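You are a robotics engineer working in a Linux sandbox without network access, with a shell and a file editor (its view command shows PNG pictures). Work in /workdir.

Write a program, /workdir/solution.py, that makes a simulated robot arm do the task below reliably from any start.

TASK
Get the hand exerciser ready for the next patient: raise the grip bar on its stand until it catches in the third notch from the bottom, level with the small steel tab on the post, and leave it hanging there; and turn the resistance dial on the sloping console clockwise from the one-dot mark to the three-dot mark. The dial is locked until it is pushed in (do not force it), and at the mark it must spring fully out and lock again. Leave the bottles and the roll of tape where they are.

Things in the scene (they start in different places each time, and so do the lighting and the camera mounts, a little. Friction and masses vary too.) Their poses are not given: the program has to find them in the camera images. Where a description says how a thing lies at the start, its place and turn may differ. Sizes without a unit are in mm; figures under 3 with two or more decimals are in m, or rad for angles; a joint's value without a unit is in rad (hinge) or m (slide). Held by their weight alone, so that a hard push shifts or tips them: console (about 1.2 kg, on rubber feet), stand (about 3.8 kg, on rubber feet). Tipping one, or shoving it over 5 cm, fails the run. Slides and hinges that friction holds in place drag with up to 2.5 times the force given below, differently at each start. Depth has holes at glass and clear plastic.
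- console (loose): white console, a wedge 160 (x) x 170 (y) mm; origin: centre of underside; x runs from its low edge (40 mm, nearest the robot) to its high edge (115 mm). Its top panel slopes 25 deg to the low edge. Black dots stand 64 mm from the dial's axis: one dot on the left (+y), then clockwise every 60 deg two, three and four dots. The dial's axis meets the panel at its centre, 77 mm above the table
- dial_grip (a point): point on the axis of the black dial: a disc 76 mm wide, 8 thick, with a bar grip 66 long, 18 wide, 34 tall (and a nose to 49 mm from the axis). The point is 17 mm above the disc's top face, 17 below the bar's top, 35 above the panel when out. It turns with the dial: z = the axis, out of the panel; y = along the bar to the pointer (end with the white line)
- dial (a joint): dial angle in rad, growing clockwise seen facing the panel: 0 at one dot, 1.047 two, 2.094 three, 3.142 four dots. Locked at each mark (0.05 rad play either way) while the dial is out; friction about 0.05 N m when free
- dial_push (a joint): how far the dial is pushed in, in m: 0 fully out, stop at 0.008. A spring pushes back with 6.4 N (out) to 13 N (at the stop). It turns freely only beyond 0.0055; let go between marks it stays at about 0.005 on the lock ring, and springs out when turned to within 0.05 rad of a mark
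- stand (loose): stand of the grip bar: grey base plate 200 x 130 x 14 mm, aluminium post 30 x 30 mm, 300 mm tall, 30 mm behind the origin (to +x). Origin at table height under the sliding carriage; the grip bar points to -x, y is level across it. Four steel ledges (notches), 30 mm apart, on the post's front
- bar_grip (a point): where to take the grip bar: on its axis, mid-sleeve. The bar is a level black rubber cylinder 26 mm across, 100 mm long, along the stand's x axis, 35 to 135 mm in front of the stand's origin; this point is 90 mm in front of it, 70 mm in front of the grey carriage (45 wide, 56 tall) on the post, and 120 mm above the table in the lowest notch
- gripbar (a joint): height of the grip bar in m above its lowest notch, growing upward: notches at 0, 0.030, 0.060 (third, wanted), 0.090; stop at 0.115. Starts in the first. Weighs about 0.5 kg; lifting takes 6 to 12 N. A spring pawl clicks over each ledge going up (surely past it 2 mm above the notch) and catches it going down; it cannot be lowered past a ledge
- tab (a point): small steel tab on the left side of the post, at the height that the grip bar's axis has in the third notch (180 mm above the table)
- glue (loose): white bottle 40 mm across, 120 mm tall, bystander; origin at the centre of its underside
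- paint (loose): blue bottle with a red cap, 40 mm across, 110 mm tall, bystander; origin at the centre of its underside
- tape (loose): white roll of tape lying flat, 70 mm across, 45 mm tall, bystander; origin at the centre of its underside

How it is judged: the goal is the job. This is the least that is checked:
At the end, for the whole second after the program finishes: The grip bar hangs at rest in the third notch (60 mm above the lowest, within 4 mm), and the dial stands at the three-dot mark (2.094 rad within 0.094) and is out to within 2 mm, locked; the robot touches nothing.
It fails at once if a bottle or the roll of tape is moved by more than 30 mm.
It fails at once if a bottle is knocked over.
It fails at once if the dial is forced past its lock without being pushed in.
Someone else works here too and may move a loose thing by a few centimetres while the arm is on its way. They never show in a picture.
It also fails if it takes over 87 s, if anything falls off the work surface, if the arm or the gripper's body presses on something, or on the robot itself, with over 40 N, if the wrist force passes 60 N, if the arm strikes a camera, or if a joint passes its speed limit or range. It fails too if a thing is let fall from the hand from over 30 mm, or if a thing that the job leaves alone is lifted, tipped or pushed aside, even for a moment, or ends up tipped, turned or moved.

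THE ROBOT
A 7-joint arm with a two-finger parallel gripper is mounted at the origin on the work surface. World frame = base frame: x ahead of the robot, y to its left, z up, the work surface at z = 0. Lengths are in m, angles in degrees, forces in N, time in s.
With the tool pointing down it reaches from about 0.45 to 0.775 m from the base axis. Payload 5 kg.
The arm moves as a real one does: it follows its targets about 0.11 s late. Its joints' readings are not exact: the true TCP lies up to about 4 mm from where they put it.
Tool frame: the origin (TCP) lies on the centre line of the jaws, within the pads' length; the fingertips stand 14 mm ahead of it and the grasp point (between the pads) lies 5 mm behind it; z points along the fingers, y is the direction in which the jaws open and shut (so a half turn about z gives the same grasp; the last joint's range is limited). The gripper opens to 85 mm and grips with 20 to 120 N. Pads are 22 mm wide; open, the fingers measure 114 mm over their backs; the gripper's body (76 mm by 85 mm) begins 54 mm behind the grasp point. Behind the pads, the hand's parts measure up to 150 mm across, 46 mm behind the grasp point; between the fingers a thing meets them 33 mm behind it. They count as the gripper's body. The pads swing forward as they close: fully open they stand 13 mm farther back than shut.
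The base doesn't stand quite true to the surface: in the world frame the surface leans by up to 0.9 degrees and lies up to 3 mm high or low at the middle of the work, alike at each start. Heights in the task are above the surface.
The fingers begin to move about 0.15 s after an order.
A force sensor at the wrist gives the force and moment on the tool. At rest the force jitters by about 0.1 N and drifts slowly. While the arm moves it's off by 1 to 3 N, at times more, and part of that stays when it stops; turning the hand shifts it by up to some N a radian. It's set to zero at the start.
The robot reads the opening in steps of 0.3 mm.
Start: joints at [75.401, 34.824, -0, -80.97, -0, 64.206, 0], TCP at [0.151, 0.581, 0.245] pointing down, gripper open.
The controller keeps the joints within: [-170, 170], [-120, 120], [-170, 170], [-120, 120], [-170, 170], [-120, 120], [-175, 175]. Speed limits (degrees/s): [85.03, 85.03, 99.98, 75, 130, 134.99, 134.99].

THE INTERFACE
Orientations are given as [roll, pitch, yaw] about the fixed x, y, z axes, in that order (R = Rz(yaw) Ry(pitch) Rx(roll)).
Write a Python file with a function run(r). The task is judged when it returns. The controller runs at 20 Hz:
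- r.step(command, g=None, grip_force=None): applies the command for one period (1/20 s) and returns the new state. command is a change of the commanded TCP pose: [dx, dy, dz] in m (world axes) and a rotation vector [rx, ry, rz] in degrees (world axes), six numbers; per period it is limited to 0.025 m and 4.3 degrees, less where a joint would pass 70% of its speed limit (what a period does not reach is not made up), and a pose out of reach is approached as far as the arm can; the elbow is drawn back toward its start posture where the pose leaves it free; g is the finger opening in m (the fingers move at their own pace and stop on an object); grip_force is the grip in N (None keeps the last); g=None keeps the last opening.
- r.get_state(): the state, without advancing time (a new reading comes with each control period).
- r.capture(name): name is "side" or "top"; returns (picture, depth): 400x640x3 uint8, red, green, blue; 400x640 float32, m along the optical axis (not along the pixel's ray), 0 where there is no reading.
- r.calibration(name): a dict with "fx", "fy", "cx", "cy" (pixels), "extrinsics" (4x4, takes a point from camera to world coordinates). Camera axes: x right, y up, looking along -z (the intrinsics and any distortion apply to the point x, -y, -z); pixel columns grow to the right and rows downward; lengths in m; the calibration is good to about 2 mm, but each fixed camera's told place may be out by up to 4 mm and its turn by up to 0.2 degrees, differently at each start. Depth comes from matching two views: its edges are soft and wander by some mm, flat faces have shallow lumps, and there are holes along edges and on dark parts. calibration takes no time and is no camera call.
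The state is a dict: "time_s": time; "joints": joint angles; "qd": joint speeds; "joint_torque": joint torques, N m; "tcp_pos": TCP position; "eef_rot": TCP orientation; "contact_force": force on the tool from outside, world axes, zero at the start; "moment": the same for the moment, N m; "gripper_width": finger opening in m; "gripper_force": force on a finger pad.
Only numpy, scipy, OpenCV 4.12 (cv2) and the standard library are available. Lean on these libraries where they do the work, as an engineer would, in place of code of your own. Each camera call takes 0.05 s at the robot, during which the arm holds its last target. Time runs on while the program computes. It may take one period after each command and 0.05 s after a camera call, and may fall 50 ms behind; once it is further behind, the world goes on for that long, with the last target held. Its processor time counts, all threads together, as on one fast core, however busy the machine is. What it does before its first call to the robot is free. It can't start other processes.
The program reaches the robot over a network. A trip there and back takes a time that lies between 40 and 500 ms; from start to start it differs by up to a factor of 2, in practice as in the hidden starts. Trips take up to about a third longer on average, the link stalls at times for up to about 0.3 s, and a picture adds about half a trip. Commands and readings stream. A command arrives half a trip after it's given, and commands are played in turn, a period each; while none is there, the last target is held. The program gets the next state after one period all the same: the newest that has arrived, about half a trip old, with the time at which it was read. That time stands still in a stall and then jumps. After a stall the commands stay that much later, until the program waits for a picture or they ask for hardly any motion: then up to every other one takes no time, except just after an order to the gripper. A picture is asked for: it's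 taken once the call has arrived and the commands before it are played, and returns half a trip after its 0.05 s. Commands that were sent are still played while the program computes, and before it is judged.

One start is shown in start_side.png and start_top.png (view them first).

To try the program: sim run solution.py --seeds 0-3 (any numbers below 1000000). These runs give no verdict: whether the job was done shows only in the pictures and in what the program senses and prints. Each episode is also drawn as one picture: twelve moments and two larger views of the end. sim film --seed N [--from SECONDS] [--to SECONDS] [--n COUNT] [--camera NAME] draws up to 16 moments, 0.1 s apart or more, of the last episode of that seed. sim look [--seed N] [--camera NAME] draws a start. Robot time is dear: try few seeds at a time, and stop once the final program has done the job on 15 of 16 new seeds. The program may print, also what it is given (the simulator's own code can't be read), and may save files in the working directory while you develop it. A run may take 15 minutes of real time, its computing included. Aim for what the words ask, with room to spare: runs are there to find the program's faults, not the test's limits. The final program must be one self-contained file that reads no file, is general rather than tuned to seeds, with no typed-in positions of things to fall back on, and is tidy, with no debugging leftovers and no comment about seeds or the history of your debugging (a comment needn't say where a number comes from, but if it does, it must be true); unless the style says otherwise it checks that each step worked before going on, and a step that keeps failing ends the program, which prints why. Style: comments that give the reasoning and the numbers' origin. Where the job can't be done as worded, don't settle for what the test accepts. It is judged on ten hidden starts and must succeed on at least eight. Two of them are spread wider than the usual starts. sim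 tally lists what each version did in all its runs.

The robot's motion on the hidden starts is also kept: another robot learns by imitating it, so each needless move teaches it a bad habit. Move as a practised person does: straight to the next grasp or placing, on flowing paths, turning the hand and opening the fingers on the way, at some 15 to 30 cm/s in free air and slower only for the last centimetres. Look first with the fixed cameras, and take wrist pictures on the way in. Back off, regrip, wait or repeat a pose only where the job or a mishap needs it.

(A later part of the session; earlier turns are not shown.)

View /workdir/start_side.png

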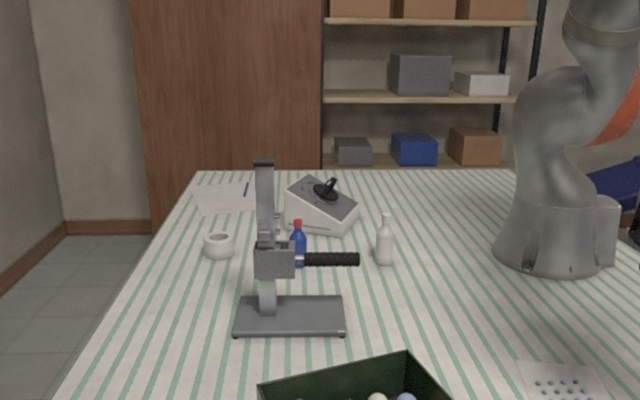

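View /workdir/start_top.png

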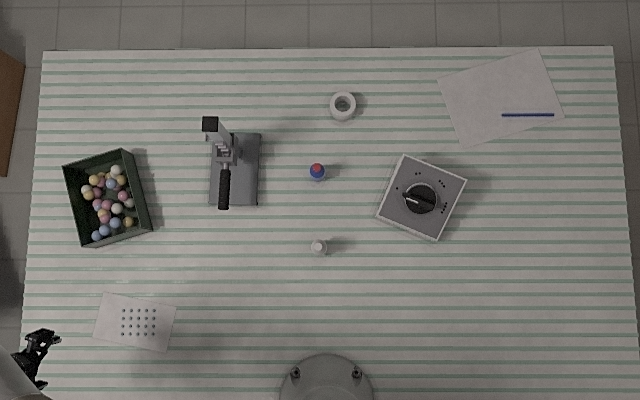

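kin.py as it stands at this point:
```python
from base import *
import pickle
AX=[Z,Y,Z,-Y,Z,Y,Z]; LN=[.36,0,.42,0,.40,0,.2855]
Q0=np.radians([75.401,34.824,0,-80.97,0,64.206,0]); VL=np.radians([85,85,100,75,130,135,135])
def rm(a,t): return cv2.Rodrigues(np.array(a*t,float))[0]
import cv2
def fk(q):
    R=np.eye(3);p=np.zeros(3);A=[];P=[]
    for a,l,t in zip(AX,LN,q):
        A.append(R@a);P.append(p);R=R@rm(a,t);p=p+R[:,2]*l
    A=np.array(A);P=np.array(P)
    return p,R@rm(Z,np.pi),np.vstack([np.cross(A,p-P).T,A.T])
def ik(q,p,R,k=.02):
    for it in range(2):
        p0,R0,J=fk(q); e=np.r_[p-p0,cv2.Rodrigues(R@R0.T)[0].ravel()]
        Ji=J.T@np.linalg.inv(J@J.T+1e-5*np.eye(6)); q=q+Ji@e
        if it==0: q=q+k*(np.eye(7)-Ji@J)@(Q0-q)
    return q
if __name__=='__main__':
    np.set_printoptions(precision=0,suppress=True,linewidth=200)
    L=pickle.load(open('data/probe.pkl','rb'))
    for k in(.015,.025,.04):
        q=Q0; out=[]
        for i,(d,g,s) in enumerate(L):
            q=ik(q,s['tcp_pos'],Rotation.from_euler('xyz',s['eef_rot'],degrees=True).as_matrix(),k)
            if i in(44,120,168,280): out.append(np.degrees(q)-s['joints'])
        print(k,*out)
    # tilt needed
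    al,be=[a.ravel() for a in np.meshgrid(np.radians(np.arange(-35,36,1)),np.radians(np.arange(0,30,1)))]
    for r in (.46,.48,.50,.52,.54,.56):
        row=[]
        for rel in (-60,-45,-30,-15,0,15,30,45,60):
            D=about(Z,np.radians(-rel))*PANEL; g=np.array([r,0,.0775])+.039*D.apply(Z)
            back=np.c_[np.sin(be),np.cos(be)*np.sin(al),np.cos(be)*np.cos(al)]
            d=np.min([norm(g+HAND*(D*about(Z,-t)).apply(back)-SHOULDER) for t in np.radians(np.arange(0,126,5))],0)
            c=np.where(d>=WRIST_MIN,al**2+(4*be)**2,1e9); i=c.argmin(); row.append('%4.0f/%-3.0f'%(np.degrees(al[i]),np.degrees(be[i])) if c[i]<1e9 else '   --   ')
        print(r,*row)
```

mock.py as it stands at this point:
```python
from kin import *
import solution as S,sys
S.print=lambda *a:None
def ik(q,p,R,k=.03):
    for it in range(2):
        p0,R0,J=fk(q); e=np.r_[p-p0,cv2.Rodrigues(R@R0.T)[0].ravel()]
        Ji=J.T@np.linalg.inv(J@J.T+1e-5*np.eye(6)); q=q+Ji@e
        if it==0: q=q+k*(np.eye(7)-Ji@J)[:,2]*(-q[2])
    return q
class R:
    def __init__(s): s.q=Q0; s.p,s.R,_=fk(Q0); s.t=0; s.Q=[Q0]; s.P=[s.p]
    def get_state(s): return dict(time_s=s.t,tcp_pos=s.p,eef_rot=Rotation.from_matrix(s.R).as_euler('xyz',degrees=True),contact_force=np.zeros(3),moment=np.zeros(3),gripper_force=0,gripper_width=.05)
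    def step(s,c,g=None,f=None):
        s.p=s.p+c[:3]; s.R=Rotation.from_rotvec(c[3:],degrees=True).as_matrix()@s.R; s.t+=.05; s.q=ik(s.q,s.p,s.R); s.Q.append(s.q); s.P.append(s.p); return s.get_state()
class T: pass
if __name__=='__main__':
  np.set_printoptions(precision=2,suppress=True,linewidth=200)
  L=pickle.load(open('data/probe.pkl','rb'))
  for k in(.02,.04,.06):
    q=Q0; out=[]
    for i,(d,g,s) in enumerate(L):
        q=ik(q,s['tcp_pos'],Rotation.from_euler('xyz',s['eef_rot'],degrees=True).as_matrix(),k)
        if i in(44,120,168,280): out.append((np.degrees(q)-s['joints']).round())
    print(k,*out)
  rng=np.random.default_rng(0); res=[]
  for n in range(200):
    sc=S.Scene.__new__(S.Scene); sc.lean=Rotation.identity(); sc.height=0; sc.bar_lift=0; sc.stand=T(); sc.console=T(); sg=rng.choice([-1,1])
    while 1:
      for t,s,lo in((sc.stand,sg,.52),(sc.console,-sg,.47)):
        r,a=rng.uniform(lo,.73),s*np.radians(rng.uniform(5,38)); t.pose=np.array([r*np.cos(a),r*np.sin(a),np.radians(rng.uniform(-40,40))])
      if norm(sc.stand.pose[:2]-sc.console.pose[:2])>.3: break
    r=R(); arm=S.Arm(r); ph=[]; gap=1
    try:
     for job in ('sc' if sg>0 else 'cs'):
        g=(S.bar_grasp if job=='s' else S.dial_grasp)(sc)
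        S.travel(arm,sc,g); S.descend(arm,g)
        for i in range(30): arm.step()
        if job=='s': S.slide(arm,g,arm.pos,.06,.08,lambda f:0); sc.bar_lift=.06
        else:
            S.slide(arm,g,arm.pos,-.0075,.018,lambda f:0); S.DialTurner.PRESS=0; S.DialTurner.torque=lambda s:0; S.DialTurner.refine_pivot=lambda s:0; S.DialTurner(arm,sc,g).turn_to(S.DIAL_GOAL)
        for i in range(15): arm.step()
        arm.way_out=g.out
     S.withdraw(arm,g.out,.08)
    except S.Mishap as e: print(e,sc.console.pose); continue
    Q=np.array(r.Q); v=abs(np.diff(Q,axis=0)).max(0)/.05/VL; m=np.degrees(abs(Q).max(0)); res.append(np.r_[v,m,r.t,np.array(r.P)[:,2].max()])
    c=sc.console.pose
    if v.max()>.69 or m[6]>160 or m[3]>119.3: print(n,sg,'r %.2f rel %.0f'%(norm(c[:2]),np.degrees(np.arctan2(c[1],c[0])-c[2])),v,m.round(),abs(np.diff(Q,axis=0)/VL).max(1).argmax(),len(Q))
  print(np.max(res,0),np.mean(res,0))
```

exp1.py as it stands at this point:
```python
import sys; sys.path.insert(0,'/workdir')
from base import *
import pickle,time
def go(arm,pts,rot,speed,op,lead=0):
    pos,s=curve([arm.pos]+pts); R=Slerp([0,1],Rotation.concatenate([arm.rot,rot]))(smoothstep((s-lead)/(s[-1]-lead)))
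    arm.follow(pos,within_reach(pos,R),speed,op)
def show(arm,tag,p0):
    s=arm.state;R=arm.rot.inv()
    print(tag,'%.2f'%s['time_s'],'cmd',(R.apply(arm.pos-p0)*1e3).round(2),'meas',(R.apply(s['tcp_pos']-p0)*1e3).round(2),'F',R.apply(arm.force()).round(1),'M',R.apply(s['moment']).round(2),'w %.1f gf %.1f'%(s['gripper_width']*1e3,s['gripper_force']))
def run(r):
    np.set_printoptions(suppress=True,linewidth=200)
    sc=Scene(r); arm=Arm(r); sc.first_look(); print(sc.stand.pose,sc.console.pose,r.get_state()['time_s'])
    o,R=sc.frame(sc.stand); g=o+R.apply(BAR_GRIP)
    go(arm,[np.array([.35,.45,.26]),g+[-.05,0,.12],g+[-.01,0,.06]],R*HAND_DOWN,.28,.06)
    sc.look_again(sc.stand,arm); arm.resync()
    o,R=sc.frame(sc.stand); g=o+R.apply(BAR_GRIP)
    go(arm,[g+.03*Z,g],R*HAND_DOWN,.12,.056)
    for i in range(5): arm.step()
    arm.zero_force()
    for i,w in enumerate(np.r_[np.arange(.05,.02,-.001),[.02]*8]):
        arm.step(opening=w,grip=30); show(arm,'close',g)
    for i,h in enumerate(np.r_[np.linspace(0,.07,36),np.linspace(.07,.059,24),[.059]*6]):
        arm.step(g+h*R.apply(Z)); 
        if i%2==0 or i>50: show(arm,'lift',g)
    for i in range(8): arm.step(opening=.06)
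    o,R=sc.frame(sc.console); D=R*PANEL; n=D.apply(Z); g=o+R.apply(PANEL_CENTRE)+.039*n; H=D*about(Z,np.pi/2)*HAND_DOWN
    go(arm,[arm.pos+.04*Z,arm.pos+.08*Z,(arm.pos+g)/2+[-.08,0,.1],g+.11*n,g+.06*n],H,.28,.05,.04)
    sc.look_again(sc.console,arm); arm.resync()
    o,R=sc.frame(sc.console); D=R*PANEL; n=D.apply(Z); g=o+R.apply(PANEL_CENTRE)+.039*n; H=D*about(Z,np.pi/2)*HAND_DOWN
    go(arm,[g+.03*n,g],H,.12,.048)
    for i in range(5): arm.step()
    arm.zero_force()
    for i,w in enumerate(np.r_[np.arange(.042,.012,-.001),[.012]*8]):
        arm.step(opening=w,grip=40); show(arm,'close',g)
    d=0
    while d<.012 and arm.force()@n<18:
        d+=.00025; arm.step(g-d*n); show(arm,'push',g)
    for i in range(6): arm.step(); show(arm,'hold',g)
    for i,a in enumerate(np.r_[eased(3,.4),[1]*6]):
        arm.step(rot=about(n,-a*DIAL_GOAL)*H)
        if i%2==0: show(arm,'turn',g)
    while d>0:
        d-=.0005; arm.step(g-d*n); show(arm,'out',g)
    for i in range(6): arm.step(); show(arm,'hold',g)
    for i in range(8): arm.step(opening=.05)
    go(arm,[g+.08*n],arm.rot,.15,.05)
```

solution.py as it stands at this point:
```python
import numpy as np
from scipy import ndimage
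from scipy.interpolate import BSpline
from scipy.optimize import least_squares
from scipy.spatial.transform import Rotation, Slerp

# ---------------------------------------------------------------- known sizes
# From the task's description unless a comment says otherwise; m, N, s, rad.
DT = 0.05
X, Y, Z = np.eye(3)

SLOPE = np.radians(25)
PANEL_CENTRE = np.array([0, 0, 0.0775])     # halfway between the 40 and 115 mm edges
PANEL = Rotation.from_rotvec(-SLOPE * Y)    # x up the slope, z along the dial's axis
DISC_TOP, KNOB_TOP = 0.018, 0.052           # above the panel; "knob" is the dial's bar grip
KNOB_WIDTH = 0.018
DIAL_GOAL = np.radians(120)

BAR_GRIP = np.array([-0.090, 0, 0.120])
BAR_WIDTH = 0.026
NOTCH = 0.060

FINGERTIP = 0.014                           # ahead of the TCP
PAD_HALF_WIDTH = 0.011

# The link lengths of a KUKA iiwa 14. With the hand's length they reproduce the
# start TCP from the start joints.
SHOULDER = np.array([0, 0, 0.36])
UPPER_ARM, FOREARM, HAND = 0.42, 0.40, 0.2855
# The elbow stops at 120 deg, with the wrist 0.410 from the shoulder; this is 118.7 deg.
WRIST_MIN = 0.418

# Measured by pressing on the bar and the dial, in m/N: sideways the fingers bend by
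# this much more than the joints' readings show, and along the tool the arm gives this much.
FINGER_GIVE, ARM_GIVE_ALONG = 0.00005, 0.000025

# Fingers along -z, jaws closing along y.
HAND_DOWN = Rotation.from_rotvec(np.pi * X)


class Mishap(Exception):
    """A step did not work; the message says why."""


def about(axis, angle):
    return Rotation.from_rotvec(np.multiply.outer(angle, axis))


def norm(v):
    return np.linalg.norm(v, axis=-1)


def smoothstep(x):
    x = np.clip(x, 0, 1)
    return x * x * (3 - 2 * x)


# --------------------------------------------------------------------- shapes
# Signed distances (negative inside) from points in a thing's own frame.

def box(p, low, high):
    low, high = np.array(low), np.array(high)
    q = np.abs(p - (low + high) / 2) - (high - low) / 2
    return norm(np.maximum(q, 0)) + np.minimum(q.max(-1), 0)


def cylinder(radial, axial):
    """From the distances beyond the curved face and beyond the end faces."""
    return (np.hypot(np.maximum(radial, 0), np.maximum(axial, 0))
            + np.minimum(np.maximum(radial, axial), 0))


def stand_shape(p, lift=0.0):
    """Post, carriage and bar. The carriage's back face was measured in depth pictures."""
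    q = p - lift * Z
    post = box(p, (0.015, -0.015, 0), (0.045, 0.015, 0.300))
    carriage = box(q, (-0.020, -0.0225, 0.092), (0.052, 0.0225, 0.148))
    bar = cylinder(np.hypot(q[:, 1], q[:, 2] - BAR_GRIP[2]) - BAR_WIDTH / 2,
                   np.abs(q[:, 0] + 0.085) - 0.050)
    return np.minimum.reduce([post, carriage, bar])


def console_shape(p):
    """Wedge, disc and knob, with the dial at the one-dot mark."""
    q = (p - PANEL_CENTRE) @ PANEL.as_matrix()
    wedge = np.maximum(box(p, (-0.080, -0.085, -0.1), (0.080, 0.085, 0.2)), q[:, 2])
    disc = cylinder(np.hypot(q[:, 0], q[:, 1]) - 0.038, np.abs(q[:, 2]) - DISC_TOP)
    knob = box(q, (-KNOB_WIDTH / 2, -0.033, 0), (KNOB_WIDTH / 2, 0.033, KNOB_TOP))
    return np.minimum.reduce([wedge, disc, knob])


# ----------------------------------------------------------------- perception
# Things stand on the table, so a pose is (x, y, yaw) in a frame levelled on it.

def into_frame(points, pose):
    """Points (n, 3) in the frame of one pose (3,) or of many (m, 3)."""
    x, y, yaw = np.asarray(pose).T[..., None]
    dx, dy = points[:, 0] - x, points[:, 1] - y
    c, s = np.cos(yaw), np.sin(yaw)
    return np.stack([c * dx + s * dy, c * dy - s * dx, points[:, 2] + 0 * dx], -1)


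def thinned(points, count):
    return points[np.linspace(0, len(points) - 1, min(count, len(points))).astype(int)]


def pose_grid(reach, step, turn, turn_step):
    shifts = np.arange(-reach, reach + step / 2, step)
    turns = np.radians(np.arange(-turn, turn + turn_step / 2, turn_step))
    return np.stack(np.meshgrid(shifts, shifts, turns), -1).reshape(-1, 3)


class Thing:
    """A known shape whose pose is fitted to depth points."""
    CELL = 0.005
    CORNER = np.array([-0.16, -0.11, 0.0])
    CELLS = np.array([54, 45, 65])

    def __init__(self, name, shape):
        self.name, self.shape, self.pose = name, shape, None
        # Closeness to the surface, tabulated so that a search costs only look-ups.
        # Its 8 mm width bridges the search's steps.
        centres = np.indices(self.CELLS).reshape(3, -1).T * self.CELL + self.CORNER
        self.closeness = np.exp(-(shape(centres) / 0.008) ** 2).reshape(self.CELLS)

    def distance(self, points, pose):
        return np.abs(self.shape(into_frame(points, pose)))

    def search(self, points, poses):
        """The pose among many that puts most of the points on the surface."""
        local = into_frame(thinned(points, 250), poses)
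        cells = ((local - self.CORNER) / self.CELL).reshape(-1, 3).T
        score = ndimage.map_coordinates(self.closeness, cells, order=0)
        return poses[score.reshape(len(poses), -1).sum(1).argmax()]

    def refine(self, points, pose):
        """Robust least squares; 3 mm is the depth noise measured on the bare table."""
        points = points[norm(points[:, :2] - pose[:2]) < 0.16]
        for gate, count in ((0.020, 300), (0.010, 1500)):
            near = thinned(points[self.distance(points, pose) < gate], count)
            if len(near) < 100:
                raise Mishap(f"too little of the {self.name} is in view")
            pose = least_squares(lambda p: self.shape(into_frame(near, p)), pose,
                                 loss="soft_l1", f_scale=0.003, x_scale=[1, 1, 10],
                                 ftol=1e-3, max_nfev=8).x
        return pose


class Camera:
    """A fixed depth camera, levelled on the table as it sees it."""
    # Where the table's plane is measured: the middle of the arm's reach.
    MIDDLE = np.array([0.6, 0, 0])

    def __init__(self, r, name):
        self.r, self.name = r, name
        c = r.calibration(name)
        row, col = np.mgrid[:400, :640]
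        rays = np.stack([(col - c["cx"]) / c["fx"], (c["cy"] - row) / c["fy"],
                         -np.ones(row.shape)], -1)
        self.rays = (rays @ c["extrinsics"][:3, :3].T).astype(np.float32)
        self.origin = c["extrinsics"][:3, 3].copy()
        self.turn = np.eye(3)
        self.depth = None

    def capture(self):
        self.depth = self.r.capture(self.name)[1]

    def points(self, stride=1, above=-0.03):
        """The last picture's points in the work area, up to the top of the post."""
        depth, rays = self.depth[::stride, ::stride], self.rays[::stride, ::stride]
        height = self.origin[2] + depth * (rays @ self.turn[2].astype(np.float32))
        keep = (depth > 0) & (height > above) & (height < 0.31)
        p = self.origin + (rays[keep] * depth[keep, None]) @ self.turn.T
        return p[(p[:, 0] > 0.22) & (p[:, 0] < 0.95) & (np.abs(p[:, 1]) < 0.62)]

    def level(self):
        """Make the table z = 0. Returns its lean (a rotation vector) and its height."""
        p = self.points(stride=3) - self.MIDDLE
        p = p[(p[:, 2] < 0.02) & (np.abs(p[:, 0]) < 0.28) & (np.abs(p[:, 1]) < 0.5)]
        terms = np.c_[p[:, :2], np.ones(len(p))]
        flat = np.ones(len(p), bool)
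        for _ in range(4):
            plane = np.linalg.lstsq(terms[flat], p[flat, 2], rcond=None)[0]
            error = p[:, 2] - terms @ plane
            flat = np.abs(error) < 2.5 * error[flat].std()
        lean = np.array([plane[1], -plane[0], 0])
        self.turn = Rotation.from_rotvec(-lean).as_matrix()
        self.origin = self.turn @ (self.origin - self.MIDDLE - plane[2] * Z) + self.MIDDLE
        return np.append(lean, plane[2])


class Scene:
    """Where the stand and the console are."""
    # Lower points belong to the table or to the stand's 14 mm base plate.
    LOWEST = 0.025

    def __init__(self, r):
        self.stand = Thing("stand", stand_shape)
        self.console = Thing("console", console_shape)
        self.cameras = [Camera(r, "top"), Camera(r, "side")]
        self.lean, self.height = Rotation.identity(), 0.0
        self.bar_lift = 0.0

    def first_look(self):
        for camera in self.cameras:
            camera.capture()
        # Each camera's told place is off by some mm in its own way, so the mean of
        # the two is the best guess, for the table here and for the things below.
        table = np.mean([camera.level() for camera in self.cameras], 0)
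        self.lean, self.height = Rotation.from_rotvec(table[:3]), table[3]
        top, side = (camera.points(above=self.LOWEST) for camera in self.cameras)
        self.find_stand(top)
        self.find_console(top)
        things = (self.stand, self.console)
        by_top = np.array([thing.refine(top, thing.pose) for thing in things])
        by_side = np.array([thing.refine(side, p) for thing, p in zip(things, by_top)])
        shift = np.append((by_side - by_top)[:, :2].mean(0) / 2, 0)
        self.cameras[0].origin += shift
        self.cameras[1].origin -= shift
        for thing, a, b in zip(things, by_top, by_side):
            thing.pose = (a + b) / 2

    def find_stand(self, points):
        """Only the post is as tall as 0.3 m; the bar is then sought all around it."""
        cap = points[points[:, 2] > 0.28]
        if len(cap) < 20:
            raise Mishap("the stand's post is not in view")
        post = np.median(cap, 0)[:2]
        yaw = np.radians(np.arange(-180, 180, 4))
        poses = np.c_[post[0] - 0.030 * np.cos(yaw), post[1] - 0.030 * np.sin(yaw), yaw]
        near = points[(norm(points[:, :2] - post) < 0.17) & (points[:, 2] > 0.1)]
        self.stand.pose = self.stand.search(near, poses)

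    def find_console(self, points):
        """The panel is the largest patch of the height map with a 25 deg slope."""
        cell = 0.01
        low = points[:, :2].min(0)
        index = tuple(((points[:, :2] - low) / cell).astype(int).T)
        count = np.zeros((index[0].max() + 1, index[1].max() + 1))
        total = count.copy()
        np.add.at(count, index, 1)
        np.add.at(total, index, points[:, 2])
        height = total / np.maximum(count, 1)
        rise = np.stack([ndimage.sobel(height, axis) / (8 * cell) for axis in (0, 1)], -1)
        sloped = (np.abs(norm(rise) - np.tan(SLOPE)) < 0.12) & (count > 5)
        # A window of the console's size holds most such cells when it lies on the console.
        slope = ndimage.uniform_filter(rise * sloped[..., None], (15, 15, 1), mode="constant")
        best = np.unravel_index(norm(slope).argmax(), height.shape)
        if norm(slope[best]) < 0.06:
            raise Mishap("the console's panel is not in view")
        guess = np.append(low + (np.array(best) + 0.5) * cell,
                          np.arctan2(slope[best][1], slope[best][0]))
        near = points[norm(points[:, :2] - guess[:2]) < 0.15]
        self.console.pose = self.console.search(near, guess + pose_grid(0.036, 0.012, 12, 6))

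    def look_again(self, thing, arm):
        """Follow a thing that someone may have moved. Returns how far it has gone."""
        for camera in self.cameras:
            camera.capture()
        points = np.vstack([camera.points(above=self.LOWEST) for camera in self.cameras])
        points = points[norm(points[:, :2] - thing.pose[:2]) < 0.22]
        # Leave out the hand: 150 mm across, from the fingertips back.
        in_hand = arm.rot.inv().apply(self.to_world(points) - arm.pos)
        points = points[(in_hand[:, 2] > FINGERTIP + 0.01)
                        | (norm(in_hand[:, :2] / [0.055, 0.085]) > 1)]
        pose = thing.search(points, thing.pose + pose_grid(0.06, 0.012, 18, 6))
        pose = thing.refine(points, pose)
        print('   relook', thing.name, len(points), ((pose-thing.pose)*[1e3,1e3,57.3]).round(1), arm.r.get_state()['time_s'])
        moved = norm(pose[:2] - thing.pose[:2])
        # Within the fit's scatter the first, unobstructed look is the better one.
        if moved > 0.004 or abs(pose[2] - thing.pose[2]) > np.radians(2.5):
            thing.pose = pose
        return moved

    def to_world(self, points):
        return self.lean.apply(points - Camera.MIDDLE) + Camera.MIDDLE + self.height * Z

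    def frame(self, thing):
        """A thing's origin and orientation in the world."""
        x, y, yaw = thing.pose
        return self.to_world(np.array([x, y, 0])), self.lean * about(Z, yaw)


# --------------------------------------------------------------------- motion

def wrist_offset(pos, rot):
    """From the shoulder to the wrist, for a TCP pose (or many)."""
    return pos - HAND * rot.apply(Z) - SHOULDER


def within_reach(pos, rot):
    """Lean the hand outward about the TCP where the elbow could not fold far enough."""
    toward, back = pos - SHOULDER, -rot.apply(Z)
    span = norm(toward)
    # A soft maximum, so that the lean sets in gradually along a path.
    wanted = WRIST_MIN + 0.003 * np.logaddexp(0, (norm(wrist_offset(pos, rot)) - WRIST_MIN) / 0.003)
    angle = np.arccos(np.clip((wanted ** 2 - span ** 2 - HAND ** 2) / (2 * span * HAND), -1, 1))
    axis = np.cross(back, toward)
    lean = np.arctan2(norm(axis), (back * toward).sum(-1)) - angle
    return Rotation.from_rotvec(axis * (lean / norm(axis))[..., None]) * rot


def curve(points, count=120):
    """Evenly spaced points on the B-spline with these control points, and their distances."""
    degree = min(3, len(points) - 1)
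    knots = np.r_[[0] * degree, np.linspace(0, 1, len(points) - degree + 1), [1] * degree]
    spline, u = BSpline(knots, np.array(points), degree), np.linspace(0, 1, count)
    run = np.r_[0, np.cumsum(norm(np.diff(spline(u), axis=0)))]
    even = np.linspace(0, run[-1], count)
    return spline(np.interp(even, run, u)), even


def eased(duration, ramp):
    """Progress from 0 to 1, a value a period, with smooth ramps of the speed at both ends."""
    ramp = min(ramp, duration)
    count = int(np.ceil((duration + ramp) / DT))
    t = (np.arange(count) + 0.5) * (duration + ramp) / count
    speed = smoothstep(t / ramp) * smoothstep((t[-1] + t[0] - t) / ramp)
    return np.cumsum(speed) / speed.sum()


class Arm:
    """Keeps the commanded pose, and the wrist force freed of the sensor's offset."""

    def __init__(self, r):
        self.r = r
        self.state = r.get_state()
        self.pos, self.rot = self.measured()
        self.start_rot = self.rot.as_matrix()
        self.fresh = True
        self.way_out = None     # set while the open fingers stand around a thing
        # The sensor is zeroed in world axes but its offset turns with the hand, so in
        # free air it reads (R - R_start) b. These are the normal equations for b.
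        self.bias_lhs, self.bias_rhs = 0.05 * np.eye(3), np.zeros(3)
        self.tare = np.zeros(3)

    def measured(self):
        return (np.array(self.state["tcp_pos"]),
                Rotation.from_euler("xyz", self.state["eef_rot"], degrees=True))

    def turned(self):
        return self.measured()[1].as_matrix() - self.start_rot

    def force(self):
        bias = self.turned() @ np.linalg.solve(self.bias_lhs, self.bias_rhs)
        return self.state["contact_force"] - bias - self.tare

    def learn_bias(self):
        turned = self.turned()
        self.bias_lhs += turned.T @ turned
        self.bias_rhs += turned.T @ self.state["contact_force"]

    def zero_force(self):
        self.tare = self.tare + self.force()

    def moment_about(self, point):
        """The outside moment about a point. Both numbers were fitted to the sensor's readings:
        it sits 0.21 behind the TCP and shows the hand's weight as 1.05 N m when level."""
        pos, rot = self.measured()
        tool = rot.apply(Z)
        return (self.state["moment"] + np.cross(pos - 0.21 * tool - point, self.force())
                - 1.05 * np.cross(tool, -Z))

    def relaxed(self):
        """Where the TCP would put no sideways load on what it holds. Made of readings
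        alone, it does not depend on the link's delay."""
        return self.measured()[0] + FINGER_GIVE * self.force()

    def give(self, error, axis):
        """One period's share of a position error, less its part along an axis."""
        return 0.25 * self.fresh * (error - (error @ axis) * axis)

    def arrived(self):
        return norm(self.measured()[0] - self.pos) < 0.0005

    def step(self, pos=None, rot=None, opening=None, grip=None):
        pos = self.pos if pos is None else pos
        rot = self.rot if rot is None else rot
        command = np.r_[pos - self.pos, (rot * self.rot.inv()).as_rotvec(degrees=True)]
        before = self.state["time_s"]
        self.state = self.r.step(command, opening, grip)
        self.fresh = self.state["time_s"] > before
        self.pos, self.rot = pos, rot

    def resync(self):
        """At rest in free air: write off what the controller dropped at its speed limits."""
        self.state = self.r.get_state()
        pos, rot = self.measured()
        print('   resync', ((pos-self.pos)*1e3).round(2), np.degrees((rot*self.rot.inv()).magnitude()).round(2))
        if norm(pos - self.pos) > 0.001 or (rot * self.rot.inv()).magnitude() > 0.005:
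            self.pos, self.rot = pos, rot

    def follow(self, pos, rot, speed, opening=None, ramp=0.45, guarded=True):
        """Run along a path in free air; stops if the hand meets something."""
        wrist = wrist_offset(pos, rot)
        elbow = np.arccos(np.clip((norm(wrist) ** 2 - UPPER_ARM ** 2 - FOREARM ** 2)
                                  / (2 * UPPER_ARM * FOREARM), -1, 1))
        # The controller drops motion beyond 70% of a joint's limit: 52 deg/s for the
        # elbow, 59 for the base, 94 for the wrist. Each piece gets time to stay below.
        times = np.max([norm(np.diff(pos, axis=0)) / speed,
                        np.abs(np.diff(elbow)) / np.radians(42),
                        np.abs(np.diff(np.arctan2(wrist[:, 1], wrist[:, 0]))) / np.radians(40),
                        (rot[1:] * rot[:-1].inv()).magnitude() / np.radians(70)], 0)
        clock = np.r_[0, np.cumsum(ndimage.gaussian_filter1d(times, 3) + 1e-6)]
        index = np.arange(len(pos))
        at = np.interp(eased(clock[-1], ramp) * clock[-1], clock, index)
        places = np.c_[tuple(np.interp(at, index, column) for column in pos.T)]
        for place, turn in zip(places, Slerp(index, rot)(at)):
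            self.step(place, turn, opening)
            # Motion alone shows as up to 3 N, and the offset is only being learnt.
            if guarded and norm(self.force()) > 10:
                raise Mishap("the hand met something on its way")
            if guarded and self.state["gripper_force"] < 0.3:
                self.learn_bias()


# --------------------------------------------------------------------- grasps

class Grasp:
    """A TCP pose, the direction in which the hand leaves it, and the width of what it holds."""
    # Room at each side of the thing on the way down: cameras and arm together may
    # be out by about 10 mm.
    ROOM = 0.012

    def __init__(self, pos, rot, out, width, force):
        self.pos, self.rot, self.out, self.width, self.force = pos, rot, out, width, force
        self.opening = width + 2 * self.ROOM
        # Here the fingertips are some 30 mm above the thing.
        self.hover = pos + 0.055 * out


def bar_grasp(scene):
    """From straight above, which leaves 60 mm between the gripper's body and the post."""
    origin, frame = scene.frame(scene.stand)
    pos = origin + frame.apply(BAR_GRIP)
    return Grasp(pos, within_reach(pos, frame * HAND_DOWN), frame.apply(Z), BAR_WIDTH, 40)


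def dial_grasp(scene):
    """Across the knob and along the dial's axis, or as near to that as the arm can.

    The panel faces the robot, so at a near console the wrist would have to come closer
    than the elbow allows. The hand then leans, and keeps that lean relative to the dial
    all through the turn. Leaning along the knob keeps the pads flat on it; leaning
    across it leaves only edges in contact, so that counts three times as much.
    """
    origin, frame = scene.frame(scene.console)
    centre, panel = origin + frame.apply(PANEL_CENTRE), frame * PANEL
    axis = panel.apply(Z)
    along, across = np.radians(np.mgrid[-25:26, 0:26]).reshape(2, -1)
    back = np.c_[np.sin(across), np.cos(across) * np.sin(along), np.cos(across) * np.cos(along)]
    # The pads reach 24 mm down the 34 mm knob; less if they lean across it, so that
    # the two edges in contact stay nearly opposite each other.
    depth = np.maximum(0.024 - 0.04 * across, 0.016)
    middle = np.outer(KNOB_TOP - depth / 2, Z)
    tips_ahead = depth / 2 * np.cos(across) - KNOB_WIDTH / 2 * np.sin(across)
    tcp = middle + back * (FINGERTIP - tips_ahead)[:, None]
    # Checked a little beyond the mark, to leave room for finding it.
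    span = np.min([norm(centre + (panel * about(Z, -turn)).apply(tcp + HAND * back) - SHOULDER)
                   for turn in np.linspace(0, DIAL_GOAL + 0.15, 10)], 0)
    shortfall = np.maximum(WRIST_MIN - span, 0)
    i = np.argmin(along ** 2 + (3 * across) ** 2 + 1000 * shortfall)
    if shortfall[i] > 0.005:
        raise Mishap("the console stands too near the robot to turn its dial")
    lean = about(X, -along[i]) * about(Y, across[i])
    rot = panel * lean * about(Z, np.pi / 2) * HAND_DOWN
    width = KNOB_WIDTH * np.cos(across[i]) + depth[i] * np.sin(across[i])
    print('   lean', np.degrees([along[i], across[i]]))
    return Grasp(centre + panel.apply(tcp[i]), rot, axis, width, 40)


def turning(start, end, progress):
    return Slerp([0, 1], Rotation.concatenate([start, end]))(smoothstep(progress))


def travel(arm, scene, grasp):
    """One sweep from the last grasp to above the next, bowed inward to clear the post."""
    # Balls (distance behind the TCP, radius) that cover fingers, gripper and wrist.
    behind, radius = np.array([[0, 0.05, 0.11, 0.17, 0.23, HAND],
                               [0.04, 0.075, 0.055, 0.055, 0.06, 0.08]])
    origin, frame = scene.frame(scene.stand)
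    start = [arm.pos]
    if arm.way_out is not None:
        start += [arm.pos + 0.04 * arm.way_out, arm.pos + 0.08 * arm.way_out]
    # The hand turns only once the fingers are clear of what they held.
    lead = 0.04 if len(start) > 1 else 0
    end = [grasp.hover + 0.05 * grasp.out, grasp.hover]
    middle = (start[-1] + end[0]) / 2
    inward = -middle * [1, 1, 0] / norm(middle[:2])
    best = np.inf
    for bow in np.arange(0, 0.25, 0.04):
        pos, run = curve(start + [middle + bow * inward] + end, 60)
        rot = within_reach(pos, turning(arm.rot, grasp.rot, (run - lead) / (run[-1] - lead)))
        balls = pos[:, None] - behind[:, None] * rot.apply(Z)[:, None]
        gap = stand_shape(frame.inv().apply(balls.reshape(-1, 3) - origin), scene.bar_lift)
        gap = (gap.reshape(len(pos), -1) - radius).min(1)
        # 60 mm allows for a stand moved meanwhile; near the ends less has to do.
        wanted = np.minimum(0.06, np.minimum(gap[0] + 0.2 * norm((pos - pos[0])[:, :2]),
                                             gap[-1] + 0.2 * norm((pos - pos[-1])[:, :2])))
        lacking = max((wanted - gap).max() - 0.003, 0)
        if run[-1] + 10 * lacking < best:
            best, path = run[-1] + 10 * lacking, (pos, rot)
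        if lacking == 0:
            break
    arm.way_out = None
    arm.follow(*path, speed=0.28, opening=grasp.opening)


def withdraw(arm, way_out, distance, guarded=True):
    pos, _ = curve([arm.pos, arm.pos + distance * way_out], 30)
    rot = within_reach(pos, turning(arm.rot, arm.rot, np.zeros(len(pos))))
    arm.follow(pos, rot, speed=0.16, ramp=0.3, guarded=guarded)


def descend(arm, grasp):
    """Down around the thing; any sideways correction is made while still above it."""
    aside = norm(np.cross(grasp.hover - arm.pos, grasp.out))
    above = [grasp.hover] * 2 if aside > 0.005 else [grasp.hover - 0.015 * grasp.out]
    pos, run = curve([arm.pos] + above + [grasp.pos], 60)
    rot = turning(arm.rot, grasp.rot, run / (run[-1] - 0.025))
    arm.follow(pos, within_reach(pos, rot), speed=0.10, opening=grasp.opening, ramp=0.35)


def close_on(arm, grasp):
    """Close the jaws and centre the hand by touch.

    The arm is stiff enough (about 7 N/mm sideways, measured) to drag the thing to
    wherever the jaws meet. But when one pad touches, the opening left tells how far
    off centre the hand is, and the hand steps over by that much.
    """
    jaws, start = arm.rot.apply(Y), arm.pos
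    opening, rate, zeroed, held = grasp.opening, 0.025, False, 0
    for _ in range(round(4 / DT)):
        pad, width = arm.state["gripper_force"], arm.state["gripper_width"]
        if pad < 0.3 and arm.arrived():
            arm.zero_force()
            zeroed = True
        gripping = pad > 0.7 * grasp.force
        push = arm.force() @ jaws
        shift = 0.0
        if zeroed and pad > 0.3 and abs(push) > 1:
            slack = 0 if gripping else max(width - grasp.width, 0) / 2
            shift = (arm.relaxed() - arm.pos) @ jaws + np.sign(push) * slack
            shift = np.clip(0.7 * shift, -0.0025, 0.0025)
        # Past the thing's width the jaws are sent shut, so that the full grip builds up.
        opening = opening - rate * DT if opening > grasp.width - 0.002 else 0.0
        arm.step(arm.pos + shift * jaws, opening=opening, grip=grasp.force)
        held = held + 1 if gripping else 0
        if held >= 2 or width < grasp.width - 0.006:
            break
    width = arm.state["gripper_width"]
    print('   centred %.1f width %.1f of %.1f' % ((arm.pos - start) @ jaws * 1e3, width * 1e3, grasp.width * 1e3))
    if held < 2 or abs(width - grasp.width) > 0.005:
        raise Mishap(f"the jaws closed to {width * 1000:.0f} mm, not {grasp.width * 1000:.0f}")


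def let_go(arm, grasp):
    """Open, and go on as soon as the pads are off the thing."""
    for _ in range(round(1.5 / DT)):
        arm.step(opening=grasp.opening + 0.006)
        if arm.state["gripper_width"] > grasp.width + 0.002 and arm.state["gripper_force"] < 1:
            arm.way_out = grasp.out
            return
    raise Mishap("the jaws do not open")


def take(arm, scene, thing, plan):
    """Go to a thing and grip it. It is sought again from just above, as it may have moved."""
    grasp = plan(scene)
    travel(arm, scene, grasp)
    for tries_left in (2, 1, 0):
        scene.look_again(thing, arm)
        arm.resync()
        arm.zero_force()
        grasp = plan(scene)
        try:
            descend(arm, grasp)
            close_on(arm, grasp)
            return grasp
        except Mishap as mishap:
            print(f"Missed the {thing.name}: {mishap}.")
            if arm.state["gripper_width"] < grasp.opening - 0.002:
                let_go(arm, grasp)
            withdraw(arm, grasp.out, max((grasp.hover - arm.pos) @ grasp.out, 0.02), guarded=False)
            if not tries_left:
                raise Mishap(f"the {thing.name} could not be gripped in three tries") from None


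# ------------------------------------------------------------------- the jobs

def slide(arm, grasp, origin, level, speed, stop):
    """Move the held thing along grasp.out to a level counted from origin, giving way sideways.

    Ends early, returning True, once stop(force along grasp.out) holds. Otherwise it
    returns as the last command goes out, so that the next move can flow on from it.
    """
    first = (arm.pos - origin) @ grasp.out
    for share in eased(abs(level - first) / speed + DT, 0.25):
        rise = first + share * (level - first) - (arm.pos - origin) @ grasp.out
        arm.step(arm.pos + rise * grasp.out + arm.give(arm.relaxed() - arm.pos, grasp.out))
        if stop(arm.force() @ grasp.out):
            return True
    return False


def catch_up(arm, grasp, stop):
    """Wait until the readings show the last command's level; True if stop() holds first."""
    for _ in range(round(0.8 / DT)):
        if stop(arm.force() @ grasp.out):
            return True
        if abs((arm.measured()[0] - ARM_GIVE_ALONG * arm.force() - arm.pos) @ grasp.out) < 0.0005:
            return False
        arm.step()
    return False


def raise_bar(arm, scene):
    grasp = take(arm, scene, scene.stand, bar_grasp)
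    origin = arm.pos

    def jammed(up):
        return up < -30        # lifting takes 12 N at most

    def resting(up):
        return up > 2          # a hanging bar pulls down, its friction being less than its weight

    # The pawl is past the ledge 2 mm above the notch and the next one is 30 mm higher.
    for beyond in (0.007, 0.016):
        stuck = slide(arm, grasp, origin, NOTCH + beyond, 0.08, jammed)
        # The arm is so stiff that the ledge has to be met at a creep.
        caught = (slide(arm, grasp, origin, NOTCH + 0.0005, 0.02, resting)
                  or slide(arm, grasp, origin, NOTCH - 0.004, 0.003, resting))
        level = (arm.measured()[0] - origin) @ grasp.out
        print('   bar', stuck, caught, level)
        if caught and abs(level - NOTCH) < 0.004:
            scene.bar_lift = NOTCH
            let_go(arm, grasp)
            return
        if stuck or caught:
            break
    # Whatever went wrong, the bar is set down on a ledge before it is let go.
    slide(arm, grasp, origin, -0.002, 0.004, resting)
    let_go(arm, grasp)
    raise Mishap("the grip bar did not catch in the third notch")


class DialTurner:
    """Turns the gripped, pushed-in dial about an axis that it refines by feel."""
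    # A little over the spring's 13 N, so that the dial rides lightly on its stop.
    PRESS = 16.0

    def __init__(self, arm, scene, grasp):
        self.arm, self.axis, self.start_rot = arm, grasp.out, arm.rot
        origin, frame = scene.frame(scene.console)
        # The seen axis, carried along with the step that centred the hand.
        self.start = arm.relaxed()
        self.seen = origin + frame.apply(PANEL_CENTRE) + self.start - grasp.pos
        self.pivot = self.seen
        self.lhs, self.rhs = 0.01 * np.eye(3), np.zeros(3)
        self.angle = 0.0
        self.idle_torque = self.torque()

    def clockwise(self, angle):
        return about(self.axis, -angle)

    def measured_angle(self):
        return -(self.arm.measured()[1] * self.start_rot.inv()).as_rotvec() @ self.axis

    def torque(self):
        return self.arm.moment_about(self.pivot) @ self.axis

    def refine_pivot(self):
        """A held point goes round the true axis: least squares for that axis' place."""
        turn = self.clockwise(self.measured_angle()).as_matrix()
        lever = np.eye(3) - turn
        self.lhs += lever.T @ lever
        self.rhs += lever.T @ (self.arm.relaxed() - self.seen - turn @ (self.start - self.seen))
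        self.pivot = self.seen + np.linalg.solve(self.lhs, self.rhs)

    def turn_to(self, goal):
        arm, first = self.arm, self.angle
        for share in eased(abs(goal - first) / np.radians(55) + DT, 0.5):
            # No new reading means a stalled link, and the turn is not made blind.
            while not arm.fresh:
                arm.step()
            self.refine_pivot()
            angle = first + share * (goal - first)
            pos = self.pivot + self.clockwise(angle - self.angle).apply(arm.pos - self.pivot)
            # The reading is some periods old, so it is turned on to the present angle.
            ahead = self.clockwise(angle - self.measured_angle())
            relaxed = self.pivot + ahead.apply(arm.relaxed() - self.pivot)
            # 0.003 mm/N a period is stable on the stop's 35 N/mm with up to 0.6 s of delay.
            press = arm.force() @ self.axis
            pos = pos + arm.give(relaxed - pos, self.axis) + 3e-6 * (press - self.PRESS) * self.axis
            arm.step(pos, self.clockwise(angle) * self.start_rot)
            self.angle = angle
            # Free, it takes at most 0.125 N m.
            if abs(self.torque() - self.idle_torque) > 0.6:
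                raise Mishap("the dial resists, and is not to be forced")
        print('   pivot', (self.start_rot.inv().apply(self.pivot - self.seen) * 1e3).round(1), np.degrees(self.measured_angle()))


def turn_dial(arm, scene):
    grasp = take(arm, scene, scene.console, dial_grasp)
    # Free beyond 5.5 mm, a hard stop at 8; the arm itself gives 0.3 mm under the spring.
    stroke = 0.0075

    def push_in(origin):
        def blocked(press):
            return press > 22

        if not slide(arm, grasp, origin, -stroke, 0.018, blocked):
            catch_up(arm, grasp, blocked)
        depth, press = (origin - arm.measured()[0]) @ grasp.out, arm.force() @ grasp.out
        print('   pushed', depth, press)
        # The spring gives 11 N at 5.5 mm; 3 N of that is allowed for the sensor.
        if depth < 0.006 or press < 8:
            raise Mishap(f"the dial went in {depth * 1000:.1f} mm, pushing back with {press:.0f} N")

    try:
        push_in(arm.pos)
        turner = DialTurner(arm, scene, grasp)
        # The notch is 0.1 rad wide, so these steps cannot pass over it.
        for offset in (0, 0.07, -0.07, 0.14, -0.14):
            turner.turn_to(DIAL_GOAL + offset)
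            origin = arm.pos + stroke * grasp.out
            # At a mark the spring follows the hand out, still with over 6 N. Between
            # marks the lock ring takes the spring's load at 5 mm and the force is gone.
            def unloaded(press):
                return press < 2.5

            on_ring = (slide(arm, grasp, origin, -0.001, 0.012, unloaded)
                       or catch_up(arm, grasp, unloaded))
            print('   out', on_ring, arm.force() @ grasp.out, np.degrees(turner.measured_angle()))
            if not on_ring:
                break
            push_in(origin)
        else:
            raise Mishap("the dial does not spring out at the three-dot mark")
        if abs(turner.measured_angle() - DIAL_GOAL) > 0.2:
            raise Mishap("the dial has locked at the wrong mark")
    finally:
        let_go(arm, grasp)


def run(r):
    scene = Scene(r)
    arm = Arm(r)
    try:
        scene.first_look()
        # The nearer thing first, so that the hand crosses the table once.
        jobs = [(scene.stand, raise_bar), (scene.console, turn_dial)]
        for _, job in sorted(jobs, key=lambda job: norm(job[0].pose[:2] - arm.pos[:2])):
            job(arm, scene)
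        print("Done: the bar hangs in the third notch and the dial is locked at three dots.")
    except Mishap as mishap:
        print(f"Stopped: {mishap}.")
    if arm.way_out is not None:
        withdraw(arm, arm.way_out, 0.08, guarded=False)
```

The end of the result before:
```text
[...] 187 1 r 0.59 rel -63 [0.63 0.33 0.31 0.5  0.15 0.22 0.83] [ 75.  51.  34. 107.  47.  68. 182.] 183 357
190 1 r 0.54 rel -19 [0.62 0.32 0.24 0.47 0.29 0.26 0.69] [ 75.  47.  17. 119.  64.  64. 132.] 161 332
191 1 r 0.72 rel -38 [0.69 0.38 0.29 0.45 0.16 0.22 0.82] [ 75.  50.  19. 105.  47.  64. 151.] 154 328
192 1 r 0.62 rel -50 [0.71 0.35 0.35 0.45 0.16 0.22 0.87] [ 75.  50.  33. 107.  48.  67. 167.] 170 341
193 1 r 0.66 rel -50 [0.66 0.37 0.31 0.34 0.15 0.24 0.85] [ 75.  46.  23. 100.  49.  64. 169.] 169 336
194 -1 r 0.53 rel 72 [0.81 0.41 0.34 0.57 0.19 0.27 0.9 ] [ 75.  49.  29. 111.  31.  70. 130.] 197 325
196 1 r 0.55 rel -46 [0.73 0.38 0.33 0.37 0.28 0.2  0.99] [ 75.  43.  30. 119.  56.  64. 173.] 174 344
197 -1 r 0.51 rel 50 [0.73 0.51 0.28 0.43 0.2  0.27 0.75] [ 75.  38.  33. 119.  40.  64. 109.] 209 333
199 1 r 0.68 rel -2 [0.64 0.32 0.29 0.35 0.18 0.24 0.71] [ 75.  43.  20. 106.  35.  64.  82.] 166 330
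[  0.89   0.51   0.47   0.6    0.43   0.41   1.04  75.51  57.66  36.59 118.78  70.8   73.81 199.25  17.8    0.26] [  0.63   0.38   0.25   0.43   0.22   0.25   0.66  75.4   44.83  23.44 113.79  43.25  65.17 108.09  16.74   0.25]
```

```bash
cd /workdir; python3 - <<'E'
s=open('solution.py').read()
def rep(a,b):
    global s
    assert s.count(a)==1,a
    s=s.replace(a,b)
rep("import numpy as np\n","import cv2\nimport numpy as np\n")
rep('''UPPER_ARM, FOREARM, HAND = 0.42, 0.40, 0.2855
''','''UPPER_ARM, FOREARM, HAND = 0.42, 0.40, 0.2855
JOINT_AXES = (Z, Y, Z, -Y, Z, Y, Z)
LINKS = (SHOULDER[2], 0, UPPER_ARM, 0, FOREARM, 0, HAND)
JOINT_SPEEDS = np.radians([85, 85, 100, 75, 130, 135, 135])
''')
rep('''def curve(points''','''def jacobian(joints):
    turn, place, axes, places = np.eye(3), np.zeros(3), [], []
    for axis, link, angle in zip(JOINT_AXES, LINKS, joints):
        axes.append(turn @ axis)
        places.append(place)
        turn = turn @ cv2.Rodrigues(axis * angle)[0]
        place = place + link * turn[:, 2]
    return np.hstack([np.cross(axes, place - np.array(places)), axes]).T


def rehearse(joints, pos, rot, speed):
    """Predict the joints along a path, and the time that each piece of it needs.

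    In trial moves the controller took the least joint motion and drew joint 3 back
    to zero at 0.7 /s. It drops motion beyond 70% of a joint's speed, so 58% is planned.
    """
    track, times = [joints], []
    for move in np.c_[np.diff(pos, axis=0), (rot[1:] * rot[:-1].inv()).as_rotvec()]:
        jac = jacobian(joints)
        inverse = np.linalg.solve(jac @ jac.T + 1e-5 * np.eye(6), jac).T
        change = inverse @ move
        time = max(norm(move[:3]) / speed, np.max(np.abs(change) / JOINT_SPEEDS) / 0.58)
        joints = joints + change - 0.7 * time * joints[2] * (np.eye(7) - inverse @ jac)[2]
        track.append(joints)
        times.append(time)
    return np.array(track), np.array(times)


def curve(points''')
a=s.index("        wrist = wrist_offset(pos, rot)\n        elbow"); b=s.index("        clock = np.r_")
s=s[:a]+"        times = rehearse(self.joints(), pos, rot, speed)[1]\n"+s[b:]
rep("    def turned(self):",'''    def joints(self):
        return np.radians(self.state["joints"])

    def turned(self):''')
rep("0.05 * np.eye(3), np.zeros(3)","0.5 * np.eye(3), np.zeros(3)")
rep("def curve(points, count=120)","def curve(points, count)")
rep("def __init__(self, pos, rot, out, width, force):\n        self.pos, self.rot, self.out, self.width, self.force = pos, rot, out, width, force",
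"def __init__(self, pos, rot, out, width, force, turn=0.0):\n        self.pos, self.rot, self.out, self.width, self.force = pos, rot, out, width, force\n        self.turn = turn        # to be made clockwise about `out` while holding on")
rep('''        self.hover = pos + 0.055 * out
''','''        self.hover = pos + 0.055 * out

    def flip(self):
        self.rot = self.rot * about(Z, np.pi)

    def face(self, rot):
        """Of the two equivalent ways round, take the one nearer to rot."""
        if self.rot.apply(Y) @ rot.apply(Y) < 0:
            self.flip()

    def last_joint_peak(self, arm):
        """How far joint 7 would go on the way here and through the turn."""
        share = np.linspace(0, 1, 16)
        pos = np.vstack([arm.pos + np.outer(share, self.pos - arm.pos), [self.pos] * len(share)])
        rot = Rotation.concatenate([turning(arm.rot, self.rot, share),
                                    about(self.out, -self.turn * share) * self.rot])
        return np.abs(rehearse(arm.joints(), pos, within_reach(pos, rot), 0.28)[0][:, 6]).max()

    def choose_way_round(self, arm):
        """The shorter turn of the hand, unless it comes within 30 deg of joint 7's stop."""
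        self.face(arm.rot)
        peak = self.last_joint_peak(arm)
        if peak > np.radians(145):
            self.flip()
            if self.last_joint_peak(arm) > peak:
                self.flip()
''')
rep("rot, axis, width, 40)","rot, axis, width, 40, DIAL_GOAL)")
rep("np.mgrid[-25:26, 0:26]","np.mgrid[-36:37, 0:27]")
rep("    travel(arm, scene, grasp)\n    for","    grasp.choose_way_round(arm)\n    travel(arm, scene, grasp)\n    for")
rep("        grasp = plan(scene)\n        try","        grasp = plan(scene)\n        grasp.face(arm.rot)\n        try")
rep("+ end, 60)","+ end, 50)"); rep("[grasp.pos], 60)","[grasp.pos], 25)"); rep("way_out], 30)","way_out], 15)")
rep("gaussian_filter1d(times, 3)","gaussian_filter1d(times, 2)")
open('solution.py','w').write(s)
s=open('mock.py').read()
rep("dict(time_s","dict(joints=np.degrees(s.q),time_s"); rep("k=.03","k=.035"); rep("S.travel(","g.choose_way_round(arm); S.travel("); rep("v.max()>.69","v.max()>.7")
open('mock.py','w').write(s)
E
OMP_NUM_THREADS=1 python3 mock.py
cat > harness.py <<'E'
# development only: runs solution.py with logging, then parks the arm and takes check pictures
import sys; sys.path.insert(0,'/workdir')
import numpy as np,pickle,time,os
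import solution as S
class W:
    def __init__(s,r): s.r=r; s.log=[]; s.caps=[]; s.arm=None
    def step(s,c,g=None,f=None):
        st=s.r.step(c,g,f); fr=sys._getframe(2); a=sys._getframe(1).f_locals['self']; s.arm=a
        s.log.append(dict(st,c=c,g=g,fn=fr.f_code.co_name+'<'+fr.f_back.f_code.co_name,pos=a.pos+c[:3],tare=a.tare,b=(a.bias_lhs.copy(),a.bias_rhs.copy()))); return st
    def get_state(s): return s.r.get_state()
    def calibration(s,n): return s.r.calibration(n)
    def capture(s,n):
        x=s.r.capture(n); s.caps.append((n,x,s.r.get_state())); return x
def run(r):
    w=W(r); S.run(w); t=r.get_state()['time_s']; n=len(w.log); a=w.arm
    first=[c for c in w.caps[:2]]
    if not os.path.exists('/workdir/nopark'):
        p=a.pos; az=np.arctan2(p[1],p[0]); sg=np.sign(p[1])
        pos,run=S.curve([p,p+[0,0,.14],p+[0,0,.25],np.array([.25,sg*.45,.45])],50)
        a.follow(pos,S.within_reach(pos,S.turning(a.rot,a.rot,run*0)),.5,guarded=False,ramp=.25)
    end={k:r.capture(k) for k in('top','side')}
    name='/workdir/data/run_%d.pkl'%(time.time_ns()//1000%10**11)
    print('T',round(t,1),name)
    pickle.dump(dict(log=w.log[:n],caps=w.caps,end=end,cal={k:r.calibration(k) for k in end},t=t),open(name,'wb'))
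E
cat > tr.py <<'E'
import sys,pickle,numpy as np
from scipy.spatial.transform import Rotation as Ro
np.set_printoptions(suppress=True,linewidth=200,precision=1,sign=' ')
d=pickle.load(open(sys.argv[1],'rb')); L=d['log']; R0=Ro.from_euler('xyz',L[0]['eef_rot'],degrees=True).as_matrix()
t0,t1,k=float(sys.argv[2]),float(sys.argv[3]),int(sys.argv[4]); last=None
for i,s in enumerate(L):
    R=Ro.from_euler('xyz',s['eef_rot'],degrees=True); F=s['contact_force']-s['tare']-(R.as_matrix()-R0)@np.linalg.solve(*s['b'])
    if t0<=s['time_s']<=t1 and (i%k==0 or s['fn']!=last):
        print('%.2f %-22s'%(s['time_s'],s['fn']),s['tcp_pos']*1e3,'err',R.inv().apply(s['pos']-s['tcp_pos'])*1e3,'F',R.inv().apply(F),'M',R.inv().apply(s['moment']).round(2)*10,'w %.1f gf %.1f'%(s['gripper_width']*1e3,s['gripper_force']))
    last=s['fn']
E
sim run harness.py --seeds 0-1
```

```text
0.02 [-1.  0.  2.  0. -1.  0.  1.] [ 1.  0. -2.  0.  1.  0. -1.] [ 2. -0. -3.  0.  2. -0. -1.] [ 1. -1. -1. -0.  2. -0. -2.]
0.04 [ 0. -0. -1.  0.  0. -0. -0.] [-0. -0.  1.  0. -0. -0.  0.] [-0. -0.  0.  0. -0.  0.  0.] [ 3. -2. -5. -0.  6. -0. -5.]
0.06 [ 2. -0. -2.  0.  2. -0. -1.] [-2. -0.  4.  0. -3. -0.  2.] [-1.  0.  1.  0. -1.  0.  1.] [ 6. -3. -9. -0. 11. -0. -9.]
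0 1 r 0.68 rel -44 [0.43 0.34 0.11 0.4  0.22 0.22 0.58] [ 75.  48.  18. 106.  53.  64. 171.] 26 341
4 1 r 0.60 rel -69 [0.46 0.33 0.1  0.41 0.21 0.17 0.58] [ 75.  45.  17. 110.  50.  64. 200.] 31 346
13 1 r 0.59 rel -37 [0.5  0.32 0.18 0.48 0.18 0.26 0.6 ] [ 75.  48.  21. 114.  57.  65. 163.] 158 339
16 1 r 0.56 rel -56 [0.52 0.36 0.1  0.36 0.3  0.2  0.58] [ 75.  40.  17. 119.  57.  64. 196.] 25 330
33 1 r 0.68 rel -46 [0.48 0.32 0.21 0.44 0.13 0.27 0.59] [ 75.  50.  23.  98.  49.  67. 164.] 173 345
the console stands too near the robot to turn its dial [ 0.43  0.19 -0.43]
64 1 r 0.66 rel -47 [0.44 0.33 0.11 0.35 0.23 0.19 0.58] [ 75.  46.  17. 107.  54.  64. 177.] 25 341
66 1 r 0.64 rel -40 [0.43 0.29 0.11 0.41 0.24 0.21 0.57] [ 75.  48.  17. 104.  57.  65. 172.] 28 343
83 1 r 0.59 rel -31 [0.49 0.38 0.18 0.46 0.25 0.24 0.57] [ 75.  38.  16. 119.  62.  64. 165.] 159 341
the console stands too near the robot to turn its dial [ 0.43  0.22 -0.39]
98 1 r 0.54 rel -25 [0.49 0.33 0.24 0.37 0.33 0.24 0.57] [ 75.  38.  20. 119.  71.  64. 165.] 163 341
107 1 r 0.68 rel -41 [0.42 0.29 0.12 0.45 0.19 0.19 0.58] [ 75.  53.  17.  99.  53.  70. 166.] 29 336
110 1 r 0.57 rel -24 [0.55 0.34 0.19 0.54 0.32 0.23 0.58] [ 75.  49.  19. 119.  69.  66. 167.] 28 345
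the console stands too near the robot to turn its dial [ 0.43  0.19 -0.43]
121 1 r 0.64 rel -50 [0.5  0.29 0.12 0.38 0.24 0.2  0.54] [ 75.  47.  16. 100.  53.  65. 179.] 25 335
135 1 r 0.64 rel -37 [0.48 0.28 0.12 0.45 0.24 0.23 0.58] [ 75.  49.  17. 105.  57.  66. 166.] 25 331
136 1 r 0.61 rel -47 [0.45 0.33 0.11 0.52 0.22 0.18 0.59] [ 75.  51.  17. 111.  57.  67. 182.] 28 345
147 1 r 0.57 rel -30 [0.53 0.34 0.2  0.49 0.29 0.21 0.57] [ 75.  47.  16. 119.  64.  64. 166.] 160 347
148 1 r 0.70 rel -42 [0.42 0.31 0.11 0.44 0.18 0.17 0.58] [ 75.  51.  17. 103.  52.  68. 166.] 26 343
166 1 r 0.55 rel -35 [0.45 0.34 0.17 0.41 0.23 0.23 0.58] [ 75.  35.  16. 119.  64.  64. 173.] 159 344
168 1 r 0.55 rel -29 [0.51 0.3  0.19 0.47 0.23 0.28 0.59] [ 75.  42.  16. 119.  66.  64. 163.] 165 343
172 1 r 0.56 rel -40 [0.54 0.35 0.12 0.34 0.34 0.22 0.59] [ 75.  37.  16. 118.  63.  64. 184.] 27 322
187 1 r 0.59 rel -63 [0.49 0.3  0.11 0.48 0.23 0.19 0.54] [ 75.  51.  16. 100.  52.  68. 194.] 27 343
196 1 r 0.55 rel -46 [0.55 0.31 0.12 0.44 0.31 0.22 0.58] [ 75.  43.  15. 114.  61.  64. 188.] 27 326
[  0.65   0.51   0.49   0.61   0.41   0.41   0.6   75.4   57.34  35.59 118.79  71.26  74.58 199.65  17.65   0.26] [  0.51   0.37   0.19   0.43   0.22   0.25   0.49  75.4   44.85  21.89 113.27  45.69  65.28 103.15  16.69   0.25]
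seed 0: ran (21.5 s, 0.07 s of it while the program computed)
  peaks (forces smoothed over 0.04 s; joint_speed as a share of its limit): {'wrist_N': 16.85, 'joint_speed': 0.61}
  printed:
       lean [0. 0.]
       relook console 11840 [-0.6 -0.4  0.4] 3.175
       resync [-0.01 -0.05 -0.01] 0.01
       lean [0. 0.]
       centred 2.4 width 17.2 of 18.0
       pushed 0.006931914935868082 11.290457706469002
       pivot [-3.7  0.1  0. ] 118.8629095335537
       out False 6.535272679493999 119.98741659157592
       relook stand 3102 [-3.9 -0.3  0.8] 12.7583
       resync [-0.    0.01  0.01] 0.01
       centred 1.5 width 24.7 of 26.0
       bar False True 0.060283445116458736
    Done: the bar hangs in the third notch and the dial is locked at three dots.
    T 18.4 /workdir/data/run_19840312736.pkl
seed 1: ran (21.69 s)
  peaks (forces smoothed over 0.04 s; joint_speed as a share of its limit): {'wrist_N': 20.2, 'joint_speed': 0.53}
  printed:
       relook stand 10240 [-0.4 -1.   0.1] 2.675
       resync [0.   0.05 0.03] 0.01
       centred 5.8 width 24.7 of 26.0
       bar False True 0.060022865777104535
       lean [0. 0.]
       relook console 6170 [ 0.6  0.1 -0.4] 10.4583
       resync [-0.01 -0.02  0.01] 0.01
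       lean [0. 0.]
       centred -0.5 width 17.2 of 18.0
       pushed 0.006752155654798055 11.123286026812002
       pivot [5.9 0.1 0. ] 117.337990928169
       out False 6.743489948315906 119.99392902354799
    Done: the bar hangs in the third notch and the dial is locked at three dots.
    T 18.4 /workdir/data/run_19842987012.pkl
seed 0 drawn, picture: /workdir/pics/film_16_0.png
seed 1 drawn, picture: /workdir/pics/film_16_1.png
2 run
```

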